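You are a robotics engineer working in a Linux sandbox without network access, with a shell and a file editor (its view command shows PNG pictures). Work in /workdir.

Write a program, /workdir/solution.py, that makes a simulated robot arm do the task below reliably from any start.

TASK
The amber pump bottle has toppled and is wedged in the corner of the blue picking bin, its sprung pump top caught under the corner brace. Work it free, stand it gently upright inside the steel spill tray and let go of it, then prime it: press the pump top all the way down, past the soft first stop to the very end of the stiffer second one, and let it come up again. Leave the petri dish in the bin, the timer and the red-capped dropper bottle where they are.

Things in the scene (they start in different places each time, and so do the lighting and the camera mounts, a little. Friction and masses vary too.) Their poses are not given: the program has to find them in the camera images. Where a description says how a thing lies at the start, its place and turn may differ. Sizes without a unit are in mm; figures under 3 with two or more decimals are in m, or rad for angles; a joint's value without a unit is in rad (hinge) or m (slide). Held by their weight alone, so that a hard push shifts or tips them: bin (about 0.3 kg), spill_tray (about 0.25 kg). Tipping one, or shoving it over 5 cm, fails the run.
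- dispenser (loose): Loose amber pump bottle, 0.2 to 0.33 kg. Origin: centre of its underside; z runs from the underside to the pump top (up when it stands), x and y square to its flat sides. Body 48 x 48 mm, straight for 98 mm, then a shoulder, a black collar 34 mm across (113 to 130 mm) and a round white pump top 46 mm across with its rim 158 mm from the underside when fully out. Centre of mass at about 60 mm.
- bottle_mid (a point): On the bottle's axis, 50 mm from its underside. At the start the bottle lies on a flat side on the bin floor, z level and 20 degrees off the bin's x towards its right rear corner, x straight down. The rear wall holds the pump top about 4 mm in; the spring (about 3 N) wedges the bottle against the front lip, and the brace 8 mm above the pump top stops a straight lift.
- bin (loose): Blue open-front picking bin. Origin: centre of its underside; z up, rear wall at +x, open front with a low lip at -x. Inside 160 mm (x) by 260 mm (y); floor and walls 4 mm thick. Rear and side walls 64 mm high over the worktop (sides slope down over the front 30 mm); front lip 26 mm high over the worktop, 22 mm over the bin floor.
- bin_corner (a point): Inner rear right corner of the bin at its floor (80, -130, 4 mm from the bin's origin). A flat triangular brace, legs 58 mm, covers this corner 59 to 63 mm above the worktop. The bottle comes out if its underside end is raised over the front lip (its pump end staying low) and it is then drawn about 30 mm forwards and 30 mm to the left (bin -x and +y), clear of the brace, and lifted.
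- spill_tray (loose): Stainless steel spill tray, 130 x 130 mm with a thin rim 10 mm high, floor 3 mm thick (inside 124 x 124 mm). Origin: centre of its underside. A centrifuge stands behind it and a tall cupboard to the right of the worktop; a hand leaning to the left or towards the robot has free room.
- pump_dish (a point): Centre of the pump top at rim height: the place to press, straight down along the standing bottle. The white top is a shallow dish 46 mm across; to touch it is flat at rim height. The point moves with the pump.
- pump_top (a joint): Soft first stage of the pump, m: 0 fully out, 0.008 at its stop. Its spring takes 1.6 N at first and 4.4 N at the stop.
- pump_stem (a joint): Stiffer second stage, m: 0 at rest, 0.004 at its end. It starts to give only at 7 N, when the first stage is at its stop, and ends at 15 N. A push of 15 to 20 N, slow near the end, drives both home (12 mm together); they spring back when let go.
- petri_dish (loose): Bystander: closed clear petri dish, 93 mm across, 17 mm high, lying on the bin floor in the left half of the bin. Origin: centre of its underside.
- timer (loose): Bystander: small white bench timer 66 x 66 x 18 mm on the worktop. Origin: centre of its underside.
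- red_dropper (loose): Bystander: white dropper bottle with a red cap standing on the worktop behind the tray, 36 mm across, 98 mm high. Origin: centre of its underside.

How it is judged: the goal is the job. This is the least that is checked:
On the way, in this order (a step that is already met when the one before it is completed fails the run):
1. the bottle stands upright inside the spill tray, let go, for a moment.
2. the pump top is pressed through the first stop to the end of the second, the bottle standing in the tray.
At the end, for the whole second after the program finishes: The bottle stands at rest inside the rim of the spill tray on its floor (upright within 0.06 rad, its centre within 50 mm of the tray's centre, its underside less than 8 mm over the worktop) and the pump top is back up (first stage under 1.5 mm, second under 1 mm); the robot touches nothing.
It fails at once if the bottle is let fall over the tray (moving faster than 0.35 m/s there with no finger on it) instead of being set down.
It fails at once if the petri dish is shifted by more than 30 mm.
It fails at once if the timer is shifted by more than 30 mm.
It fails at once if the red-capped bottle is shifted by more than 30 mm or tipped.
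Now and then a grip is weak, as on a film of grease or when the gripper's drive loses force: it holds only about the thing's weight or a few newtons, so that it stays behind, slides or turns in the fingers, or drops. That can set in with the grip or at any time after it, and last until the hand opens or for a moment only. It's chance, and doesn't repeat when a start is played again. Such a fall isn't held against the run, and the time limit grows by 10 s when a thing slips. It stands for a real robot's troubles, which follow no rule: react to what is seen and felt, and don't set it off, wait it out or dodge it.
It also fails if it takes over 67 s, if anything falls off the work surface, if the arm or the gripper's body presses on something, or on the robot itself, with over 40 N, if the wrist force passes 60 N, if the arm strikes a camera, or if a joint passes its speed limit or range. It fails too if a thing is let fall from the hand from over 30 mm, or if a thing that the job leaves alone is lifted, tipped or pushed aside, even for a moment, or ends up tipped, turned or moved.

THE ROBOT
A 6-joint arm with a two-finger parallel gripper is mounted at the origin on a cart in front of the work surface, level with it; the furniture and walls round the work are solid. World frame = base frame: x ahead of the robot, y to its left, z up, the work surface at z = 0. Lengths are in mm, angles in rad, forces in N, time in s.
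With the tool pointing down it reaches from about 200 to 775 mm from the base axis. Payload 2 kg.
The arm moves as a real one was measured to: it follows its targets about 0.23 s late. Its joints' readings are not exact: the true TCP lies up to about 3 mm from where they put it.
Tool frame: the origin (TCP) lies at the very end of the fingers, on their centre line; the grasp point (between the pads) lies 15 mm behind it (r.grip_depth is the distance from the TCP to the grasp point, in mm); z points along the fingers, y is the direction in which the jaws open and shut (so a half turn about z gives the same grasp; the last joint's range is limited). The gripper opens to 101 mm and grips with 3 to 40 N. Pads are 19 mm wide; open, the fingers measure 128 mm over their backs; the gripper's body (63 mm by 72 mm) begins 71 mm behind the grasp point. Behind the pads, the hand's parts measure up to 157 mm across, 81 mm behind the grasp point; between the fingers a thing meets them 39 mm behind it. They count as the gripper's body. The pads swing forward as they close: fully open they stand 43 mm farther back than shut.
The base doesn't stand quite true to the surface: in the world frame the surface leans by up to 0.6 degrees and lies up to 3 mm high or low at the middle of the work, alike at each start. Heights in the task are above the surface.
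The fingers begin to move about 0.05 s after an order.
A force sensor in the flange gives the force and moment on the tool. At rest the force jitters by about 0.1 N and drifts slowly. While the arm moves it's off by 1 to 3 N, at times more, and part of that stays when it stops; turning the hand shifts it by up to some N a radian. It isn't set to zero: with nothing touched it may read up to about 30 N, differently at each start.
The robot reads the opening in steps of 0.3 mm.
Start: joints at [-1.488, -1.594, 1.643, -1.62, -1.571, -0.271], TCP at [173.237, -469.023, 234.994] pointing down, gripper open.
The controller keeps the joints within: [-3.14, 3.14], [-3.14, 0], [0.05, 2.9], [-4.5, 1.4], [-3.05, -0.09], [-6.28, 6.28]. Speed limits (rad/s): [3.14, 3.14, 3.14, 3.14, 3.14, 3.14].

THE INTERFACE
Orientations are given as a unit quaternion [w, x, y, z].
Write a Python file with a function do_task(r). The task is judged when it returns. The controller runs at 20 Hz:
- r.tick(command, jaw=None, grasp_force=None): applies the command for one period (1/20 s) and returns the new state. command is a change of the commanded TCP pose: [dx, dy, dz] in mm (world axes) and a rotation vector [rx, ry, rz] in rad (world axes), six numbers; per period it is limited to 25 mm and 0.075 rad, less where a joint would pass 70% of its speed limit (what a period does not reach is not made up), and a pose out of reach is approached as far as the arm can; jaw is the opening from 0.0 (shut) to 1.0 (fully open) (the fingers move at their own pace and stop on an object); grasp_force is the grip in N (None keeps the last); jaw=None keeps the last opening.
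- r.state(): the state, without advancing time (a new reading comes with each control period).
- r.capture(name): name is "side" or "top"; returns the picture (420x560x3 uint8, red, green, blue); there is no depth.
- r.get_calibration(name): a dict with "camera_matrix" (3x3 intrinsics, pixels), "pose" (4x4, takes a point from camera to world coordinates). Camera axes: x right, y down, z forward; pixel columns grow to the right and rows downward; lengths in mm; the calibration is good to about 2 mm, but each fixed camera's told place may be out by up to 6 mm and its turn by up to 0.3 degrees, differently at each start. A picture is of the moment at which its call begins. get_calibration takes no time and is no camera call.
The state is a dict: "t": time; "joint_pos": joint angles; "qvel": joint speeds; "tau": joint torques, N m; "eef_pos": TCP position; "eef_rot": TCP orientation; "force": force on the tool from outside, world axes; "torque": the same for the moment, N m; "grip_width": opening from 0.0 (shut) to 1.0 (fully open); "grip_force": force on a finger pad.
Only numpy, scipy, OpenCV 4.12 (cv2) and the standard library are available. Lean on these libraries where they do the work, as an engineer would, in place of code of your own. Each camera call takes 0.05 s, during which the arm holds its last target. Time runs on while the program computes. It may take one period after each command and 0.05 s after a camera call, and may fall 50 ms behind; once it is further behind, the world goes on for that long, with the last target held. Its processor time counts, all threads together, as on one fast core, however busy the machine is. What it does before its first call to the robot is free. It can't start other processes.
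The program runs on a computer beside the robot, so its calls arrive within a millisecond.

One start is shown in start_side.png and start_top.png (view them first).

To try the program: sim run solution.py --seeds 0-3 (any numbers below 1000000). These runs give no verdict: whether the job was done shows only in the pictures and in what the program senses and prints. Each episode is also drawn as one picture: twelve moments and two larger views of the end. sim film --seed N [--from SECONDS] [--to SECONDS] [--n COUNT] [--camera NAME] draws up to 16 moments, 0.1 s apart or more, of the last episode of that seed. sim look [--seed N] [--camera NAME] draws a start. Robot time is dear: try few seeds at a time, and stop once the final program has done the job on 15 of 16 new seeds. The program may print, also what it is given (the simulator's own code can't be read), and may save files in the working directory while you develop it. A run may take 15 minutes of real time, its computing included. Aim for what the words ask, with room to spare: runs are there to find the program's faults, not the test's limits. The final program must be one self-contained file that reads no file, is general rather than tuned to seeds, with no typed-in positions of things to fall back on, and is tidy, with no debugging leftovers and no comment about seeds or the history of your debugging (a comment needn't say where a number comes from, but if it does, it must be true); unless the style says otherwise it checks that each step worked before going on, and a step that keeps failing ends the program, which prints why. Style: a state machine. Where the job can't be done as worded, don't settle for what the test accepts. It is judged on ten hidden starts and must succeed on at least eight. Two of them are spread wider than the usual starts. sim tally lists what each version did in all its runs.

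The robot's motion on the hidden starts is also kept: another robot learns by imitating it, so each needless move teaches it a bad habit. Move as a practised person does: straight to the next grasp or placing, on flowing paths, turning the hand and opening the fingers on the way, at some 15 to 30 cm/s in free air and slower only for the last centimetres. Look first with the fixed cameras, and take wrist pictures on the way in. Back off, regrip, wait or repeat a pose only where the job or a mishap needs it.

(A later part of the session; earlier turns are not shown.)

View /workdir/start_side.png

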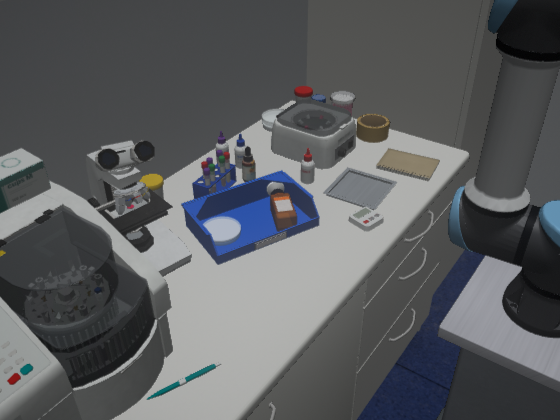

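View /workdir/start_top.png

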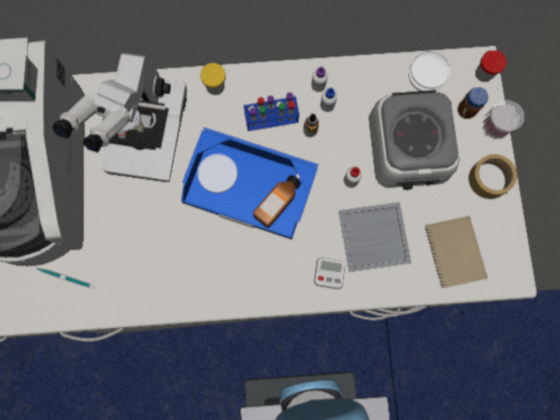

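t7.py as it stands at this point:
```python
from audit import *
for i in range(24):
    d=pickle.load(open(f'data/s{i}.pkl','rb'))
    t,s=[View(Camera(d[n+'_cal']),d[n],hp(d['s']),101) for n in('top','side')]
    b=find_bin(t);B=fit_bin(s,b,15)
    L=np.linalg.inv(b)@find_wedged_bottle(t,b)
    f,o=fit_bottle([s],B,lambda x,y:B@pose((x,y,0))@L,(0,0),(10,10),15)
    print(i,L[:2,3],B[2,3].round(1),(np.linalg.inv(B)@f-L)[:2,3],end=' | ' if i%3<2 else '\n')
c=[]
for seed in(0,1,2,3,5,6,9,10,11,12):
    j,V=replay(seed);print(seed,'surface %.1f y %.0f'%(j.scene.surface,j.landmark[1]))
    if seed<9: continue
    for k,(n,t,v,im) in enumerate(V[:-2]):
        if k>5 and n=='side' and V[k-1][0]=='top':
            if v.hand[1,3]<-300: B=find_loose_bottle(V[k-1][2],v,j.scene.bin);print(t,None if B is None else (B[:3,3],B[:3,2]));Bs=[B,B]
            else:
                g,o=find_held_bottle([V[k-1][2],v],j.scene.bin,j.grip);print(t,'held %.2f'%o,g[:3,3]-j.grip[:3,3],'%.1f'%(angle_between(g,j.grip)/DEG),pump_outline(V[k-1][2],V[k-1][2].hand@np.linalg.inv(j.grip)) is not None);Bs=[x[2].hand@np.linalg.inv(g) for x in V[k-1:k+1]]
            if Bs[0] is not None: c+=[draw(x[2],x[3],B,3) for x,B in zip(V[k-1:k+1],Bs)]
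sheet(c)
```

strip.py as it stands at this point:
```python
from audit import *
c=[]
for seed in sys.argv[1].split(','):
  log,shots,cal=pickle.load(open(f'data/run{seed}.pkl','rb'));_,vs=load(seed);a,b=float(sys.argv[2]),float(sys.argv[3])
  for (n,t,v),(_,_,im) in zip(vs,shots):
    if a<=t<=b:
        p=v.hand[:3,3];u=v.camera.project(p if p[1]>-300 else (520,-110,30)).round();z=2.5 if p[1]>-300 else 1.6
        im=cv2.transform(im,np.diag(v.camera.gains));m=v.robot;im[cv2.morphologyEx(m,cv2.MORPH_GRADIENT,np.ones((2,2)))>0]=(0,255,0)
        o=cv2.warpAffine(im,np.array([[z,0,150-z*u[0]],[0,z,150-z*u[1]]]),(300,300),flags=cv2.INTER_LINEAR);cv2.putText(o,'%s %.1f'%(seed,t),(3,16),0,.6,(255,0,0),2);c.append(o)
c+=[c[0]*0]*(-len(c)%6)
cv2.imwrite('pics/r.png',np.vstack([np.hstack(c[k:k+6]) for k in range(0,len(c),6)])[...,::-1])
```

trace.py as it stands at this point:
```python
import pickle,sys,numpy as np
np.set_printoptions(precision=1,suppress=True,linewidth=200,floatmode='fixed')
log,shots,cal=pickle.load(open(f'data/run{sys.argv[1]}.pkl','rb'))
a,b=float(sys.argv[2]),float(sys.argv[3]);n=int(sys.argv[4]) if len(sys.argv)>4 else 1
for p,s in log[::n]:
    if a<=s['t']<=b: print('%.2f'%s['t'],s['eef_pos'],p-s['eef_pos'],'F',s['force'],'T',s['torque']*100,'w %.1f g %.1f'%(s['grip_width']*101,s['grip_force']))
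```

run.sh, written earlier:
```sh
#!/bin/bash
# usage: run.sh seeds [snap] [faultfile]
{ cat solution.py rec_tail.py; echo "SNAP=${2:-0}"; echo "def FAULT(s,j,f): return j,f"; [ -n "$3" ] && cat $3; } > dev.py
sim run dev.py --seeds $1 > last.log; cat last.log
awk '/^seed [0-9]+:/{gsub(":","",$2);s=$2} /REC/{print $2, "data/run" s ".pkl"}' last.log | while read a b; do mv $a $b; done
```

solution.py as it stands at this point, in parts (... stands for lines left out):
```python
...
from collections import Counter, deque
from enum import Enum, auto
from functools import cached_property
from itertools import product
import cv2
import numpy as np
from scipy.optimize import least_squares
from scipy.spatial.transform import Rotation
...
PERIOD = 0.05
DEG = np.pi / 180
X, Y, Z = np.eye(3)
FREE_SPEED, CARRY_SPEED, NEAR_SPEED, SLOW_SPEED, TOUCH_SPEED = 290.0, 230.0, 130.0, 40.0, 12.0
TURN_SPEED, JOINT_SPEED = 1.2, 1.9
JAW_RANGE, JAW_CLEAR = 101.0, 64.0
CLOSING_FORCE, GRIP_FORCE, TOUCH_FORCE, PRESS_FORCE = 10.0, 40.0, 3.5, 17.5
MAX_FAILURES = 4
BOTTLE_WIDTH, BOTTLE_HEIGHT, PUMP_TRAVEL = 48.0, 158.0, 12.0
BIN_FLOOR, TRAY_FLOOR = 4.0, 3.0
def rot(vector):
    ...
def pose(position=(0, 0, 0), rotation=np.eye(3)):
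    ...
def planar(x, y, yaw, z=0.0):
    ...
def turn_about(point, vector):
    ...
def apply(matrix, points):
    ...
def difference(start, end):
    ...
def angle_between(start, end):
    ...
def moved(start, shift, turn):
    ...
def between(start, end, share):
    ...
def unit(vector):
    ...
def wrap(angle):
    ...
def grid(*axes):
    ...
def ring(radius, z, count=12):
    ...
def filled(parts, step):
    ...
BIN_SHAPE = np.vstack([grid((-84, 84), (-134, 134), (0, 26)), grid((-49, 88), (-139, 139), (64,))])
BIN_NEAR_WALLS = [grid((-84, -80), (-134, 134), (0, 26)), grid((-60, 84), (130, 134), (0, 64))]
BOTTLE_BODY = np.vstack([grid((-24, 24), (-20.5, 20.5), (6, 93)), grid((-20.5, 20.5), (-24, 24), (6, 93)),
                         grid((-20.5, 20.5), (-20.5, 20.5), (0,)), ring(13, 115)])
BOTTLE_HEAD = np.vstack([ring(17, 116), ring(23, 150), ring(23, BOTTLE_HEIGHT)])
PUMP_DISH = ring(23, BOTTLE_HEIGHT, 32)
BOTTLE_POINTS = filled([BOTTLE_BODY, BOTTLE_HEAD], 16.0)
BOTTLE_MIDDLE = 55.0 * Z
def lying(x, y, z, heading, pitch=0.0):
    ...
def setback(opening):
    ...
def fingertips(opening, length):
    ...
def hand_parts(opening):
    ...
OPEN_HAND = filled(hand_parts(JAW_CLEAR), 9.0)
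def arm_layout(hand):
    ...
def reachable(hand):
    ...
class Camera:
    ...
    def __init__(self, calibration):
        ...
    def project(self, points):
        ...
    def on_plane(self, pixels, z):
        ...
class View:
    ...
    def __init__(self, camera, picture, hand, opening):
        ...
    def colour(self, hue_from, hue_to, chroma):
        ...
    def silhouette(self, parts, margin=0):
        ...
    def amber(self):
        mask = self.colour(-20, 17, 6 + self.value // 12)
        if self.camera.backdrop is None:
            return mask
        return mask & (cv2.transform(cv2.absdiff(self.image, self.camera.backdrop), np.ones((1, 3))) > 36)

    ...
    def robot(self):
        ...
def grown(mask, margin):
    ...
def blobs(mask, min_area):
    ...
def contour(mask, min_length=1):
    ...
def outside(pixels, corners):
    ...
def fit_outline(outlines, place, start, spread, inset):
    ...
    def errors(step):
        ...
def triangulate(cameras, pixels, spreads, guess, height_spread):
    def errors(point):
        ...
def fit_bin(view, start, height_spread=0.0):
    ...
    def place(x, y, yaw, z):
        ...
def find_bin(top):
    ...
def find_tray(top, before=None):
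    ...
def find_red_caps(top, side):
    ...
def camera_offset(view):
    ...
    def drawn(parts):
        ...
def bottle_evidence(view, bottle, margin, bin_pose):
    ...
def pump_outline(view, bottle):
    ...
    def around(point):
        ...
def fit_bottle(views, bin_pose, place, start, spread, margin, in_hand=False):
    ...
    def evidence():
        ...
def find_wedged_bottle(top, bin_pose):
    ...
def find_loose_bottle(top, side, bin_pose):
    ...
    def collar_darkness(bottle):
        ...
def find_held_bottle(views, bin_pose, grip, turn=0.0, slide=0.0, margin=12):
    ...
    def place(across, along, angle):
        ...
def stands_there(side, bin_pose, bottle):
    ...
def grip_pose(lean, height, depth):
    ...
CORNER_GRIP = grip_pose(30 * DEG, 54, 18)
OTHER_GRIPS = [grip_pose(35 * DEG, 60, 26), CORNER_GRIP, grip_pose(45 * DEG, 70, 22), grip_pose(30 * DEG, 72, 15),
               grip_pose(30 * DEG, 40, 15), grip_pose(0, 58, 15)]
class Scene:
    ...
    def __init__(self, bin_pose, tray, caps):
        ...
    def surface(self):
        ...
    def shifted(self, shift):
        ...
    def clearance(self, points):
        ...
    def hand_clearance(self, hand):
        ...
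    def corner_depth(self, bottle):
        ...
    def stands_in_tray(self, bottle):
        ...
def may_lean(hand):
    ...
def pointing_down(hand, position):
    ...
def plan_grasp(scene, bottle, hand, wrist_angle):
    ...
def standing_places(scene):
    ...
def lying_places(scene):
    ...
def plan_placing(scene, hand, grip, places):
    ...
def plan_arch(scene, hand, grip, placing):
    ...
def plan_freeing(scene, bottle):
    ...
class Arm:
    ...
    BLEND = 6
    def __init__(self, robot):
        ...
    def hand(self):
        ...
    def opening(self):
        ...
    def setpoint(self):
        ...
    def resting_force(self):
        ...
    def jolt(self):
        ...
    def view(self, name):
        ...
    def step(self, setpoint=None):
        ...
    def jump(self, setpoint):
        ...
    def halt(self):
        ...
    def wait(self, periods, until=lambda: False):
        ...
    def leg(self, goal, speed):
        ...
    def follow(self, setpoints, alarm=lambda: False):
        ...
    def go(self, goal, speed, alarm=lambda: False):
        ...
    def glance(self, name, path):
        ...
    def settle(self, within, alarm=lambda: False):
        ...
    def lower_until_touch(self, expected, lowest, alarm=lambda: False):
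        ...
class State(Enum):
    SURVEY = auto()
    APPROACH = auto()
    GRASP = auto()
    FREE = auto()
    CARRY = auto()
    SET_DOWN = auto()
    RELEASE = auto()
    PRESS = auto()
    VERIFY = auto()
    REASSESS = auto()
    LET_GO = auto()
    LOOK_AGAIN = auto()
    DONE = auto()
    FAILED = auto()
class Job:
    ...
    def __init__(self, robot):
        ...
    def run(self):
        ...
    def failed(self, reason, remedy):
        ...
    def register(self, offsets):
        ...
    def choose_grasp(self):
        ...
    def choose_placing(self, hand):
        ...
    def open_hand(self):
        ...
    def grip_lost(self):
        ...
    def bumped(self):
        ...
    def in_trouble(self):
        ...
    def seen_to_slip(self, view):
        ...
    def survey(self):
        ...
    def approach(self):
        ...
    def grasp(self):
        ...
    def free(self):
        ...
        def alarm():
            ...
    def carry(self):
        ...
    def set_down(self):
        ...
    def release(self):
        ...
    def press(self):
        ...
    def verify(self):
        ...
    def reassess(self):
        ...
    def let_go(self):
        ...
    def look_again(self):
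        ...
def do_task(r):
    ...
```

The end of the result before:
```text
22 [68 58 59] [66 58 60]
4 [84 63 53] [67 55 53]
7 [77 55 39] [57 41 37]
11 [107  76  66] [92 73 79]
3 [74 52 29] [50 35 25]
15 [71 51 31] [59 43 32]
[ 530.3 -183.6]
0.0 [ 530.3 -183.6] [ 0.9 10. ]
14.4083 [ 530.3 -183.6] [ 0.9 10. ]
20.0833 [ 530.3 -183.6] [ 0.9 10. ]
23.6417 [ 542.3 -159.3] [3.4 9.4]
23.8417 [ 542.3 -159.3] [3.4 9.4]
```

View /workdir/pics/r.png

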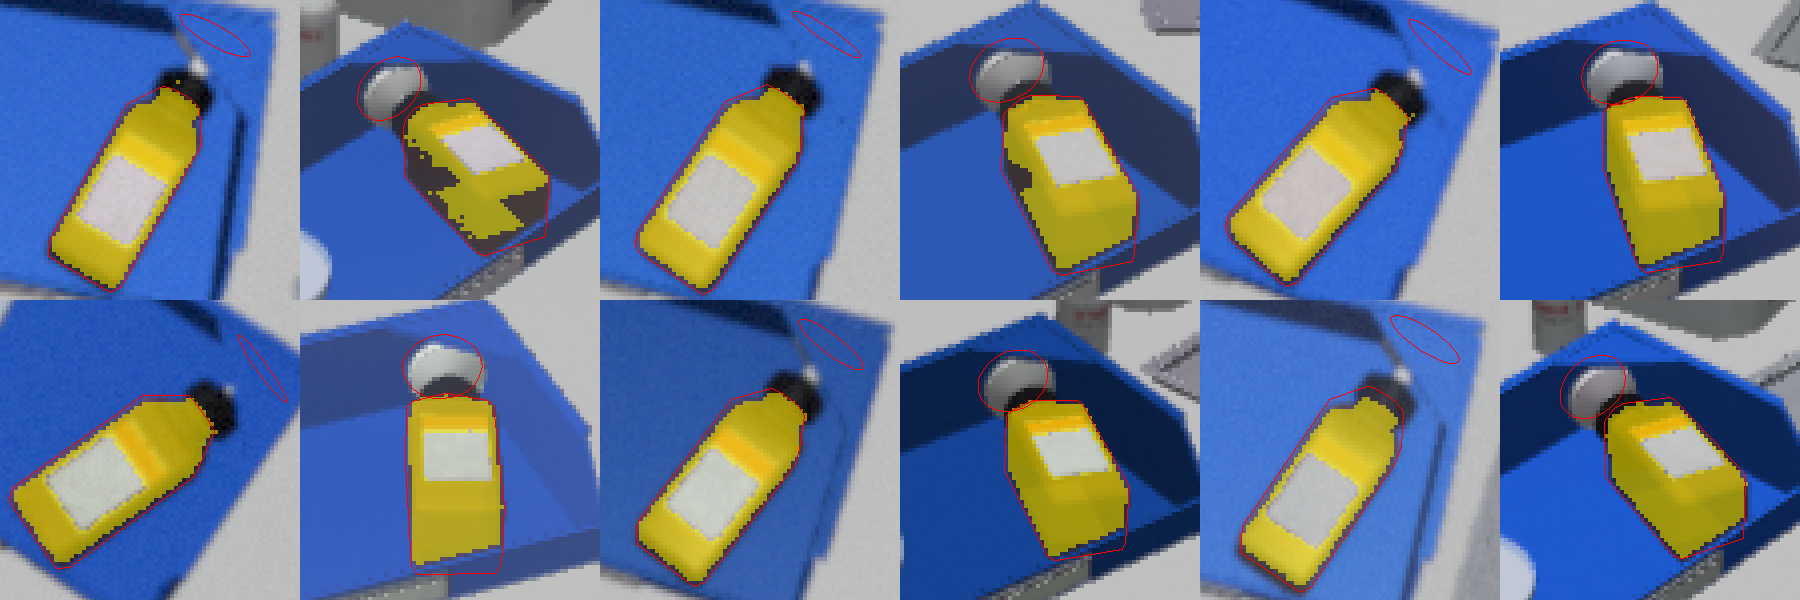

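```bash
cd /workdir; python3 - <<'E'
s=open('solution.py').read()
def rep(a,b):
    global s
    assert s.count(a)==1,(a,s.count(a)); s=s.replace(a,b)
rep('''        mask = self.colour(-20, 17, 6 + self.value // 12)
''','''        """Mask of the bottle's body. Under glare its shaded faces are only faintly amber."""
        clear = self.colour(-10, 17, 8 + self.value // 12)
        faint = self.colour(-25, 20, 4) & (self.value > 40) & (self.value < 100)
        mask = clear | (cv2.medianBlur(faint, 3) & grown(cv2.medianBlur(clear, 3), 6))
''')
open('solution.py','w').write(s)
E
python3 t7.py | tail -32
cat > f1.py <<'E'
# weak drive from DELAY seconds after the first firm grip, for DUR seconds or until the hand opens
def FAULT(s,j,f):
    m=s.mem; t=s.state()['t']
    if 'on' not in m and s.state()['grip_force']>25: m['on']=t
    if 'on' in m and not m.get('off') and t>m['on']+DELAY:
        if j>0.5 or t>m['on']+DELAY+DUR: m['off']=True
        else: return (JAW,3.0)
    return j,f
E
mk(){ { cat f1.py; echo "DELAY,DUR,JAW=$1,$2,$3"; } > f.py; }
mk 0.1 9 0.0; ./run.sh 22-22 0 f.py; mk 2.0 9 0.5;  ./run.sh 14-14 0 f.py;  mk 2.7 9 0.5; ./run.sh 13-13 0 f.py
```

```text
0 [-72.3 -53.8] -9.7 [ 0.5 -0.1] | 1 [-71.9 -54.1] -4.7 [-0.1 -0.1] | 2 [-72.7 -54.2] -7.3 [-0.7  0.5]
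3 [-73.  -53.7] 1.7 [ 1.1 -0.6] | 4 [-72.1 -53.3] -7.4 [ 0.2 -1. ] | 5 [-72.  -53.9] -6.1 [-0.  -0.9]
6 [-72. -54.] -1.2 [-1.1  0.2] | 7 [-72.2 -53.5] -4.3 [ 0.6 -0.4] | 8 [-73.3 -54.7] -7.3 [-0.7  0.2]
9 [-72.4 -53.4] -16.0 [-1.7  1. ] | 10 [-72.2 -53.9] -6.6 [-0.6  1.3] | 11 [-73.1 -53.4] 4.7 [ 1.7 -0.4]
12 [-72.3 -53.8] -0.5 [ 0.2 -0.3] | 13 [-72.1 -54.4] -4.4 [0.5 0.3] | 14 [-72.4 -53.9] -4.7 [ 0.3 -0.3]
15 [-69.8 -54.5] -8.5 [-1.2 -0.2] | 16 [-73.  -53.8] -0.9 [ 0.8 -0.5] | 17 [-72.3 -54.1] 0.6 [-0.8  0.3]
18 [-72.1 -53.5] -7.1 [ 0.  -0.5] | 19 [-72.2 -53.3] -2.7 [ 0. -1.] | 20 [-72.6 -54.1] 1.1 [0.6 0.1]
21 [-72.4 -54.3] -12.2 [ 0.4 -0.3] | 22 [-72.  -54.1] -8.0 [ 0.4 -0.6] | 23 [-72.1 -54.2] -5.0 [-0.3  0.4]
0 surface 0.7 y 95
1 surface -0.5 y -6
2 surface 0.5 y 30
3 surface 0.1 y 23
5 surface 1.3 y 165
6 surface 1.3 y 69
9 surface 1.7 y 11
7.9833 held 0.89 [-5.7 -0.   2.7] 1.6 True
8.7833 held 0.91 [-6.7 -0.   3.3] 0.3 True
9.5583 held 0.90 [-6.7 -0.   3. ] 0.5 True
14.4583 (array([ 526.7, -180.7,    0.8]), array([0., 0., 1.]))
20.1333 (array([ 514.1, -160.8,    1.3]), array([0., 0., 1.]))
23.6917 (array([ 568.1, -129. ,    4. ]), array([0., 0., 1.]))
23.8917 (array([ 568. , -128.9,    4.1]), array([0., 0., 1.]))
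28.5333 held 0.92 [ 5.7 -0.  11.8] 6.1 True
10 surface 0.5 y -2
7.975 held 0.92 [-2.7 -0.   2.3] 1.0 True
11 surface 1.1 y 135
8.25 held 0.96 [ 0.7 -0.  10.3] 0.1 True
9.05 held 0.91 [ 0.5 -0.   5.9] 0.4 True
13.05 (array([ 430.5, -154.9,    0.9]), array([0., 0., 1.]))
12 surface 0.8 y 168
8.5167 held 0.90 [-1.2 -0.   3.4] 2.5 True
seed 22: ran (21.75 s, 0.25 s of it while the program computed)
  peaks (forces smoothed over 0.04 s; joint_speed as a share of its limit): {'wrist_N': 25.23, 'joint_speed': 0.55}
  printed:
    offsets [array([2.44258677, 0.24389938]), array([0.716859  , 0.68635152])] 1.1070227371080357
    3.9 s, FREE: the bottle did not come with the fingers
    look 6.95 [488. -16.  29.] [ 0.88 -0.48 -0.01] 30.317725679523278
    slip? 0.956390977443609 [1.0309704  0.58015524]
    slip? 0.946218487394958 [0.680024   0.63791667]
    held? 0.9369369369369369 [ 0.51664255 -0.          0.04517127] 0.2824885481369591
    down 15.8 -1.678008072607362
    press 19.45 20.670470001474662 20.670470001474662 4.195241458799359 13.96704346827346 25
    The bottle stands in the tray, primed.
    REC data/r104692062.pkl
seed 22 drawn, picture: /workdir/pics/film_38_22.png
1 run
seed 14: ran (37.3 s, 0.5 s of it while the program computed)
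  peaks (forces smoothed over 0.04 s; joint_speed as a share of its limit): {'wrist_N': 22.51, 'joint_speed': 0.58}
  printed:
    offsets [array([-3.67769227, -0.30570537]), array([-2.41372963, -0.54541356])] 0.13603766622967228
    slip? 0.9563318777292577 [0.59989991 0.42442616]
    slip? 0.9663573085846868 [0.67074135 0.36721702]
    held? 0.0 [-2.34303228 -0.         -0.58053637] 5.289110725816333
    8.5 s, SET_DOWN: the bottle has moved in the fingers
    reassess 0.0 [-4.19929987 -0.         -1.49596681] 7.446939300547158
    9.2 s, REASSESS: the bottle is not seen in the fingers
    look 13.8083 [501. 171.  28.] [ 0.81 -0.58 -0.01] 26.907525213456196
    slip? 0.9596174282678002 [6.22617193 2.67718048]
    18.5 s, FREE: the bottle did not come with the fingers
    look 22.1333 [501. 169.  28.] [ 0.82 -0.57 -0.01] 27.60061851320762
    slip? 0.9709443099273608 [0.73209952 0.63013794]
    slip? 0.9624060150375939 [0.6235394  0.51384334]
    held? 0.9139966273187183 [ 1.34635551 -0.          3.07017451] 1.046284191729183
    down 31.25 0.17015536425772382
    press 35.0 19.354916023867816 19.354916023867816 3.7016297506402793 12.867341746223929 26
    The bottle stands in the tray, primed.
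    REC data/r27312107.pkl
seed 14 drawn, picture: /workdir/pics/film_39_14.png
1 run
seed 13: ran (25.0 s, 0.35 s of it while the program computed)
  peaks (forces smoothed over 0.04 s; joint_speed as a share of its limit): {'wrist_N': 19.96, 'joint_speed': 0.56}
  printed:
    offsets [array([-1.8721236 , -4.68113335]), array([ 0.86359277, -0.17517225])] -0.6150258658632772
    slip? 0.9711399711399712 [0.71475721 0.13971259]
    slip? 0.96513470681458 [0.35358743 0.07280797]
    held? 0.0 [ 3.30291350e-15 -0.00000000e+00  7.10542736e-15] 0.0
    8.2 s, SET_DOWN: the bottle has moved in the fingers
    reassess 0.07857974388824214 [30.05683143 -0.         71.09869679] 7.348772452104944
    8.9 s, REASSESS: the bottle is not seen in the fingers
    look 13.4833 [398. -35.  25.] [0.99 0.16 0.04] 0.0
    held? 0.9137737961926092 [ 0.1953277 -0.        -1.1440062] 1.575347412856736
    down 19.75 -1.5246821165855664
    press 22.75 18.261781382066072 18.261781382066072 3.8513086969259973 11.900901699583187 25
    The bottle stands in the tray, primed.
    REC data/r291411864.pkl
seed 13 drawn, picture: /workdir/pics/film_40_13.png
1 run
```

View /workdir/pics/film_40_13.png

```bash
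cd /workdir; python3 audit.py 22 14 13; python3 strip.py 14 13 27; python3 trace.py 14 16.9 19.6; python3 trace.py 22 18.8 20.2;python3 trace.py 13 6 7.2
```

View /workdir/pics/r.png

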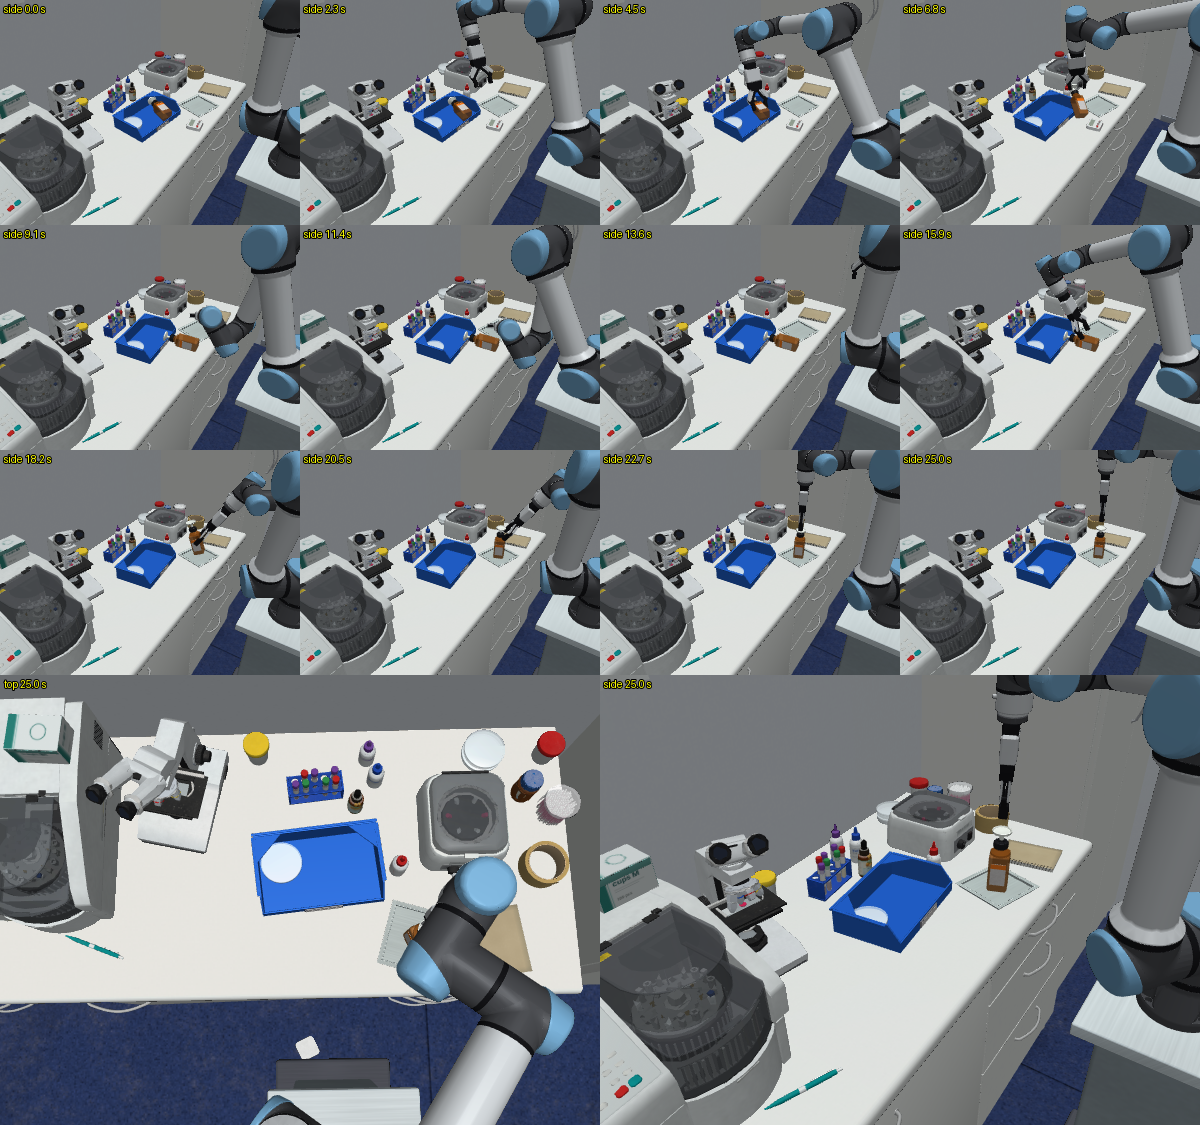

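```text
22 bin shift [ 1.1 -0.2] yaw 0.6 dish [0.3 0.1]
14 bin shift [ 1.3 -0.7] yaw 0.9 dish [ 0.1 -0.4]
13 bin shift [ 18.1 -16.1] yaw 13.3 dish [ -2.3 -10.1]
16.93 [541.7 140.5  66.4] [  0.3   1.0 -24.4] F [ 3.8  2.9 -0.7] T [-55.9 -70.0  -3.8] w 64.0 g 0.0
16.98 [541.9 140.8  60.5] [  0.1   0.7 -22.8] F [ 3.2  3.3 -1.3] T [-56.0 -70.5  -5.5] w 64.0 g 0.0
17.03 [542.0 141.1  55.0] [  0.0   0.4 -20.7] F [ 2.7  3.4 -1.3] T [-57.7 -70.6  -3.0] w 64.0 g 0.0
17.08 [542.0 141.2  49.9] [ -0.0   0.3 -18.4] F [ 3.0  3.2 -1.8] T [-58.0 -70.2  -1.1] w 64.0 g 0.0
17.13 [542.0 141.3  45.3] [ -0.0   0.2 -15.8] F [ 2.7  2.0 -1.4] T [-56.1 -70.4  -1.8] w 64.0 g 0.0
17.18 [542.0 141.4  41.1] [ -0.0   0.1 -13.1] F [ 3.6  3.4 -1.4] T [-58.6 -70.4  -2.4] w 64.0 g 0.0
17.23 [542.0 141.4  37.6] [  0.0   0.1 -10.2] F [ 3.1  3.4 -2.4] T [-58.2 -70.1  -2.5] w 64.0 g 0.0
17.28 [542.0 141.5  34.7] [ 0.0  0.1 -7.3] F [ 2.8  3.6 -1.6] T [-58.5 -71.0  -0.5] w 64.0 g 0.0
17.33 [542.0 141.5  32.4] [-0.0  0.0 -5.1] F [ 3.2  3.7 -2.2] T [-58.7 -70.2  -0.7] w 64.0 g 0.0
17.38 [541.9 141.5  30.8] [ 0.0  0.0 -3.4] F [ 3.2  3.4 -1.4] T [-56.2 -71.1  -1.6] w 64.0 g 0.0
17.43 [541.9 141.5  29.6] [ 0.1  0.0 -2.3] F [ 3.2  3.2 -0.7] T [-55.8 -70.2  -2.4] w 64.0 g 0.0
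17.48 [541.9 141.5  28.8] [ 0.0  0.0 -1.5] F [ 3.2  2.8 -1.1] T [-55.8 -69.9  -1.6] w 64.0 g 0.0
17.53 [542.0 141.5  28.3] [ 0.0  0.0 -1.0] F [ 3.4  2.7 -1.4] T [-55.9 -69.6  -2.6] w 58.9 g 0.0
17.58 [542.0 141.5  28.0] [ 0.0 -0.0 -0.6] F [ 3.4  2.9 -1.4] T [-56.6 -70.9  -2.1] w 52.6 g 0.0
17.63 [542.0 141.5  27.9] [ 0.0 -0.0 -0.5] F [3.8 3.2 1.3] T [-19.7 -52.6 -14.1] w 47.8 g 12.2
17.68 [542.2 141.5  28.0] [-0.2 -0.0 -0.7] F [3.2 2.7 6.3] T [-7.5 35.4  6.1] w 47.2 g 39.5
17.73 [542.2 141.5  28.0] [-0.1 -0.1 -0.3] F [3.4 2.5 6.9] T [ 2.6 52.9  7.7] w 47.2 g 39.7
17.78 [542.1 141.5  28.0] [-0.1 -0.1  0.3] F [3.1 2.3 6.6] T [-2.9 48.8  9.7] w 47.2 g 39.7
17.83 [542.1 141.5  28.1] [-0.0 -0.1  1.2] F [3.3 2.8 2.9] T [-25.4 -27.9   1.8] w 47.2 g 39.3
17.88 [542.1 141.5  28.1] [ 0.1 -0.2  2.5] F [ 2.8  3.4 -1.4] T [-45.5 -72.3  -6.1] w 47.5 g 29.8
17.93 [542.0 141.5  28.3] [ 0.3 -0.2  3.8] F [ 2.9  2.9 -3.0] T [-70.1 -91.6  -2.9] w 47.5 g 24.3
17.98 [542.0 141.5  28.8] [ 0.4 -0.3  5.2] F [ 3.1  3.2 -3.1] T [-73.3 -94.0  -1.4] w 47.5 g 23.4
18.03 [542.0 141.4  29.7] [ 0.5 -0.3  6.2] F [ 3.4  2.8 -3.8] T [-72.6 -92.7  -3.3] w 47.5 g 23.0
18.08 [542.1 141.4  30.9] [ 0.6 -0.4  7.0] F [ 3.7  3.5 -3.5] T [-62.2 -88.6  -3.5] w 47.5 g 22.0
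18.13 [542.2 141.4  32.2] [ 0.6 -0.5  7.5] F [ 3.1  3.7 -3.1] T [-60.6 -88.1  -5.2] w 47.5 g 20.9
18.18 [542.3 141.3  33.7] [ 0.6 -0.5  7.9] F [ 2.8  3.3 -3.0] T [-59.2 -88.5  -4.6] w 47.5 g 19.8
18.23 [542.4 141.2  35.4] [ 0.4 -0.3  8.1] F [ 3.1  3.8 -3.2] T [-61.0 -93.1  -6.2] w 47.5 g 22.7
18.28 [542.5 141.1  37.1] [-0.0  0.0  8.3] F [ 2.3  3.7 -3.5] T [-63.9 -95.4  -6.6] w 47.5 g 23.0
18.33 [542.6 141.1  38.9] [-0.6  0.5  8.3] F [ 2.4  3.6 -3.9] T [-68.7 -96.9  -4.1] w 47.5 g 23.0
18.38 [542.6 141.1  40.7] [-1.3  1.1  8.3] F [ 3.6  3.2 -4.3] T [ -72.7 -101.8   -5.4] w 47.2 g 23.0
18.48 [542.2 141.4  44.1] [-4.2  3.3  7.7] F [ 3.8  3.2 -4.0] T [ -80.9 -111.6   -3.9] w 47.2 g 22.9
18.53 [541.7 141.8  45.7] [ 0.5 -0.3 -1.5] F [ 3.7  3.1 -3.2] T [ -87.9 -114.5   -2.9] w 47.2 g 22.9
18.58 [541.3 142.1  46.7] [ 0.9 -0.6 -2.5] F [ 4.1  2.8 -3.9] T [ -88.4 -119.0   -4.9] w 46.9 g 22.9
18.63 [541.3 142.1  46.4] [ 0.9 -0.6 -2.2] F [ 3.5  3.6 -3.1] T [ -80.1 -105.0   -3.5] w 46.9 g 22.8
18.68 [541.3 142.0  46.0] [ 0.9 -0.6 -1.8] F [2.8 2.9 0.9] T [-43.1 -31.6   8.1] w 46.9 g 23.2
18.73 [541.4 141.9  45.6] [ 0.7 -0.5 -1.5] F [2.3 3.1 1.1] T [-42.2 -27.6   8.9] w 46.9 g 23.9
18.78 [541.6 141.8  45.3] [ 0.5 -0.4 -1.2] F [2.1 3.0 0.9] T [-41.6 -27.1   9.7] w 46.9 g 24.6
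18.83 [541.8 141.7  45.1] [ 0.4 -0.3 -0.9] F [2.3 2.9 0.7] T [-42.6 -30.4   5.8] w 46.9 g 25.2
18.88 [541.9 141.7  44.8] [ 0.3 -0.2 -1.0] F [2.7 2.8 1.5] T [-39.2 -28.3   5.4] w 46.9 g 25.7
18.93 [541.9 141.6  44.7] [-0.1  0.0  0.2] F [2.7 3.1 0.9] T [-40.2 -31.8   5.8] w 47.2 g 24.1
18.98 [542.0 141.6  44.5] [-0.1  0.1  0.3] F [2.5 2.8 1.0] T [-40.2 -37.4   4.6] w 47.2 g 23.3
19.03 [542.0 141.6  44.5] [-0.1  0.1  0.4] F [ 3.1  3.0 -1.5] T [-68.9 -84.9  -1.0] w 52.2 g 0.0
19.08 [542.0 141.6  44.5] [-0.1  0.1  0.3] F [ 3.1  3.0 -1.4] T [-69.9 -85.4  -1.9] w 58.6 g 0.0
19.13 [542.0 141.6  44.6] [-0.1  0.1  2.1] F [ 3.0  3.0 -1.3] T [-69.6 -85.3  -1.1] w 64.9 g 0.0
19.18 [541.9 141.6  44.8] [-0.0  0.1  5.7] F [ 3.1  2.8 -1.7] T [-71.5 -87.4  -2.5] w 65.9 g 0.0
19.23 [541.9 141.6  45.4] [ 0.0  0.0 10.7] F [ 3.2  3.1 -2.1] T [-71.7 -87.2  -0.4] w 65.9 g 0.0
19.28 [541.8 141.6  46.8] [ 0.1  0.0 16.7] F [ 3.1  2.9 -1.9] T [-72.4 -89.9  -0.8] w 65.9 g 0.0
19.33 [541.8 141.6  49.3] [ 0.1  0.0 23.5] F [ 3.0  2.9 -2.3] T [-72.6 -91.5  -1.3] w 65.9 g 0.0
19.38 [541.8 141.6  53.2] [ 0.1  0.0 30.8] F [ 3.3  3.0 -2.8] T [-74.2 -91.7  -0.1] w 65.9 g 0.0
19.43 [541.8 141.6  58.6] [ 0.1  0.0 36.5] F [ 3.1  3.0 -2.3] T [-74.0 -90.0  -0.8] w 65.9 g 0.0
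19.48 [541.9 141.6  65.6] [-0.0  0.0 40.7] F [ 3.4  3.0 -2.7] T [-74.7 -91.2  -2.1] w 65.9 g 0.0
19.53 [542.0 141.6  73.8] [-0.2  0.0 43.6] F [ 2.3  2.7 -2.4] T [-72.0 -88.8  -1.4] w 65.9 g 0.0
19.58 [542.2 141.6  83.0] [-0.3  0.1 45.6] F [ 2.2  3.9 -1.8] T [-72.9 -88.8   1.1] w 65.9 g 0.0
18.80 [ 421.4 -216.7  156.7] [-0.1  0.0 -5.2] F [-3.1 -5.2 -7.0] T [ 23.8  59.3 -23.8] w 0.0 g 1.4
18.85 [ 421.5 -216.7  155.6] [-0.1  0.0 -5.1] F [-3.1 -5.1 -6.9] T [ 23.9  61.1 -23.0] w 0.0 g 1.6
18.90 [ 421.5 -216.7  154.5] [-0.1  0.1 -5.0] F [-3.0 -5.3 -6.6] T [ 28.4  65.3 -23.3] w 0.0 g 1.8
18.95 [ 421.5 -216.8  153.4] [-0.1  0.1 -4.9] F [-3.6 -4.7 -6.2] T [ 31.2  67.0 -23.5] w 0.0 g 2.0
19.00 [ 421.5 -216.8  152.3] [-0.1  0.1 -4.8] F [-3.7 -4.5 -2.6] T [ 44.2  78.5 -20.6] w 0.0 g 3.6
19.05 [ 421.6 -216.8  151.4] [-0.2  0.1 -4.5] F [-4.4 -4.5 -1.1] T [ 53.0  96.6 -21.4] w 0.0 g 4.4
19.10 [ 421.6 -216.9  150.6] [-0.2  0.2 -4.1] F [-4.2 -4.5  0.3] T [ 61.7 107.4 -23.2] w 0.0 g 5.3
19.15 [ 421.7 -216.9  149.8] [-0.3  0.2 -3.6] F [-3.5 -4.5  2.3] T [ 53.2  84.6 -22.5] w 0.0 g 6.0
19.20 [ 421.7 -217.0  149.1] [-0.3  0.3 -3.1] F [-4.5 -3.4  3.6] T [ 68.7 105.1 -20.6] w 0.0 g 6.7
19.25 [ 421.8 -217.0  148.5] [-0.4  0.3 -2.7] F [-5.3 -3.6  3.8] T [ 74.7 115.5 -22.1] w 0.0 g 7.2
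19.30 [ 421.8 -217.1  148.1] [-0.4  0.4 -2.5] F [-6.1 -2.7 11.1] T [102.6 148.7 -22.3] w 0.0 g 10.7
19.35 [ 422.0 -217.2  148.1] [-0.6  0.5 -0.4] F [-6.7 -2.1 14.7] T [121.1 176.9 -21.5] w 0.0 g 12.5
19.40 [ 422.0 -217.3  148.1] [-0.6  0.6 -0.4] F [-7.0 -2.1 14.8] T [121.8 181.8 -20.9] w 0.0 g 12.6
19.45 [ 422.0 -217.3  148.2] [-0.6  0.6 -0.5] F [-6.5 -2.3 11.4] T [106.6 161.4 -21.4] w 0.0 g 10.7
19.50 [ 421.9 -217.2  148.2] [-0.5  0.5  0.2] F [-5.7 -3.0  7.9] T [ 93.0 147.3 -21.2] w 0.0 g 9.1
19.55 [ 421.8 -217.1  148.3] [-0.4  0.4  1.8] F [-5.0 -3.0  4.6] T [ 79.2 126.2 -20.9] w 0.0 g 7.5
19.60 [ 421.8 -217.0  148.6] [-0.4  0.3  4.0] F [-4.9 -3.4  4.0] T [ 75.2 117.3 -22.9] w 0.0 g 7.1
19.65 [ 421.7 -217.0  149.2] [-0.3  0.3  6.7] F [-5.1 -3.7  2.7] T [ 67.4 109.0 -20.6] w 0.0 g 6.5
19.70 [ 421.7 -216.9  150.3] [-0.3  0.2  9.7] F [-4.5 -4.0  0.7] T [ 57.0  96.3 -21.6] w 0.0 g 5.4
19.75 [ 421.6 -216.9  152.0] [-0.2  0.2 13.0] F [-3.8 -4.2 -2.7] T [ 36.8  70.5 -22.6] w 0.0 g 3.8
19.80 [ 421.6 -216.8  154.2] [-0.2  0.2 15.7] F [-2.6 -5.7 -7.3] T [ -3.3  32.1 -23.5] w 0.0 g 1.8
19.85 [ 421.6 -216.8  157.1] [-0.2  0.1 17.7] F [-2.1 -6.6 -8.1] T [ -7.1  25.4 -22.5] w 0.0 g 1.3
19.90 [ 421.5 -216.8  160.7] [-0.2  0.1 19.1] F [-1.8 -6.4 -9.2] T [ -9.3  25.6 -24.8] w 0.0 g 0.5
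19.95 [ 421.5 -216.8  164.6] [-0.1  0.1 20.1] F [ -2.5  -6.3 -10.8] T [  0.4  39.1 -25.7] w -0.0 g 0.0
20.00 [ 421.5 -216.8  168.9] [-0.1  0.1 19.9] F [ -3.5  -6.8 -10.4] T [ -1.5  39.4 -25.5] w -0.0 g 0.0
20.05 [ 421.5 -216.8  173.4] [-0.1  0.1 18.7] F [ -2.7  -5.9 -11.0] T [  1.0  39.0 -23.7] w -0.0 g 0.0
20.10 [ 421.5 -216.8  177.9] [-0.1  0.1 16.8] F [ -3.2  -6.0 -10.8] T [  0.1  40.2 -23.3] w -0.0 g 0.0
20.15 [ 421.5 -216.8  182.1] [-0.1  0.1 14.2] F [ -2.2  -6.0 -10.5] T [  2.4  41.3 -22.4] w -0.0 g 0.0
20.20 [ 421.6 -216.8  185.8] [-0.2  0.1 11.3] F [ -2.3  -5.9 -10.3] T [  1.7  38.6 -22.3] w -0.0 g 0.0
6.01 [556.7  37.7 133.1] [ -7.7 -16.2  14.7] F [ 1.7 10.0  2.1] T [-45.9 -73.7 -23.3] w 47.2 g 39.5
6.06 [555.3  34.9 137.5] [ -9.1 -19.4   9.8] F [1.6 9.8 2.1] T [-37.3 -66.5 -23.7] w 47.2 g 39.5
6.11 [553.6  31.2 140.7] [-10.1 -21.6   6.2] F [ 1.4 10.7  1.4] T [-32.4 -60.9 -24.0] w 47.2 g 39.5
6.16 [551.6  26.8 142.7] [-10.8 -23.2   3.7] F [1.9 9.8 1.4] T [-25.0 -53.4 -23.6] w 47.2 g 39.5
6.21 [549.3  21.9 143.9] [-11.3 -24.3   2.1] F [ 1.2 10.7  2.9] T [-17.4 -43.5 -22.9] w 47.2 g 39.5
6.26 [546.9  16.7 144.5] [-11.6 -25.0   1.0] F [ 0.3 10.6  1.3] T [-10.9 -40.4 -21.6] w 47.2 g 39.5
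6.31 [544.4  11.2 144.8] [-11.9 -25.5   0.3] F [ 0.4 11.0  1.3] T [ -2.6 -32.3 -22.2] w 47.2 g 39.5
6.36 [541.9   5.5 144.8] [-12.1 -25.7  -0.2] F [-0.6 10.6  1.1] T [  4.4 -27.1 -19.5] w 47.2 g 39.5
6.41 [539.3  -0.3 144.6] [-12.2 -25.9  -0.5] F [ 0.2 11.4  1.8] T [ 15.8 -20.1 -21.2] w 47.2 g 39.5
6.46 [536.6  -6.1 144.3] [-12.3 -26.1  -0.6] F [-0.7 11.0  0.7] T [ 21.4 -13.7 -20.6] w 47.2 g 39.5
6.51 [534.0 -12.0 143.9] [-12.4 -26.1  -0.7] F [-0.4 11.1 -0.0] T [ 28.3  -7.5 -22.2] w 47.2 g 39.5
6.56 [531.3 -17.9 143.5] [-12.5 -26.2  -0.8] F [ 0.1 11.7  0.6] T [ 41.5   0.6 -21.2] w 47.2 g 39.5
6.61 [528.7 -23.9 143.0] [-12.6 -26.2  -0.8] F [-1.2 11.4 -0.1] T [ 48.6   6.8 -19.6] w 47.2 g 39.5
6.66 [526.0 -29.9 142.6] [-12.7 -26.2  -0.8] F [-1.8 11.6  0.9] T [ 53.3  31.3 -24.7] w 48.8 g 1.2
6.71 [523.5 -35.9 142.2] [-12.9 -26.1  -0.9] F [-1.4 12.6  2.7] T [ 66.0  -0.3 -17.7] w 50.3 g 0.2
6.76 [520.9 -41.9 141.8] [-13.0 -26.1  -1.0] F [-1.9 12.1  2.9] T [ 52.0  17.5 -20.4] w 50.3 g 0.0
6.81 [518.3 -47.9 141.4] [-13.1 -26.0  -1.0] F [-1.3 12.0  3.7] T [ 59.4  22.1 -16.6] w 50.3 g 0.0
6.86 [515.7 -53.9 140.9] [-13.2 -26.0  -0.9] F [-2.2 12.3  2.3] T [ 64.7  26.4 -17.9] w 50.3 g 0.0
6.91 [513.0 -59.9 140.4] [-13.4 -26.0  -0.9] F [-2.7 13.7  2.7] T [ 71.9  29.9 -19.7] w 50.3 g 0.0
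6.96 [510.4 -65.9 139.9] [-13.5 -25.9  -0.8] F [-3.2 13.4  1.4] T [ 77.2  33.5 -18.0] w 50.3 g 0.0
7.01 [507.8 -71.9 139.4] [-13.6 -25.9  -0.8] F [-0.8 12.3  2.2] T [ 83.4  36.8 -17.8] w 50.3 g 0.0
7.06 [505.2 -77.9 138.9] [-13.8 -25.8  -0.7] F [-1.5 12.6  2.5] T [ 90.6  40.6 -18.3] w 50.3 g 0.0
7.11 [502.7 -83.9 138.3] [-13.9 -25.8  -0.7] F [-2.4 13.8  1.9] T [ 95.5  43.8 -17.6] w 50.3 g 0.0
7.16 [500.1 -89.9 137.8] [-14.1 -25.8  -0.6] F [-3.0 14.9  1.7] T [101.2  47.9 -17.9] w 50.3 g 0.0
```

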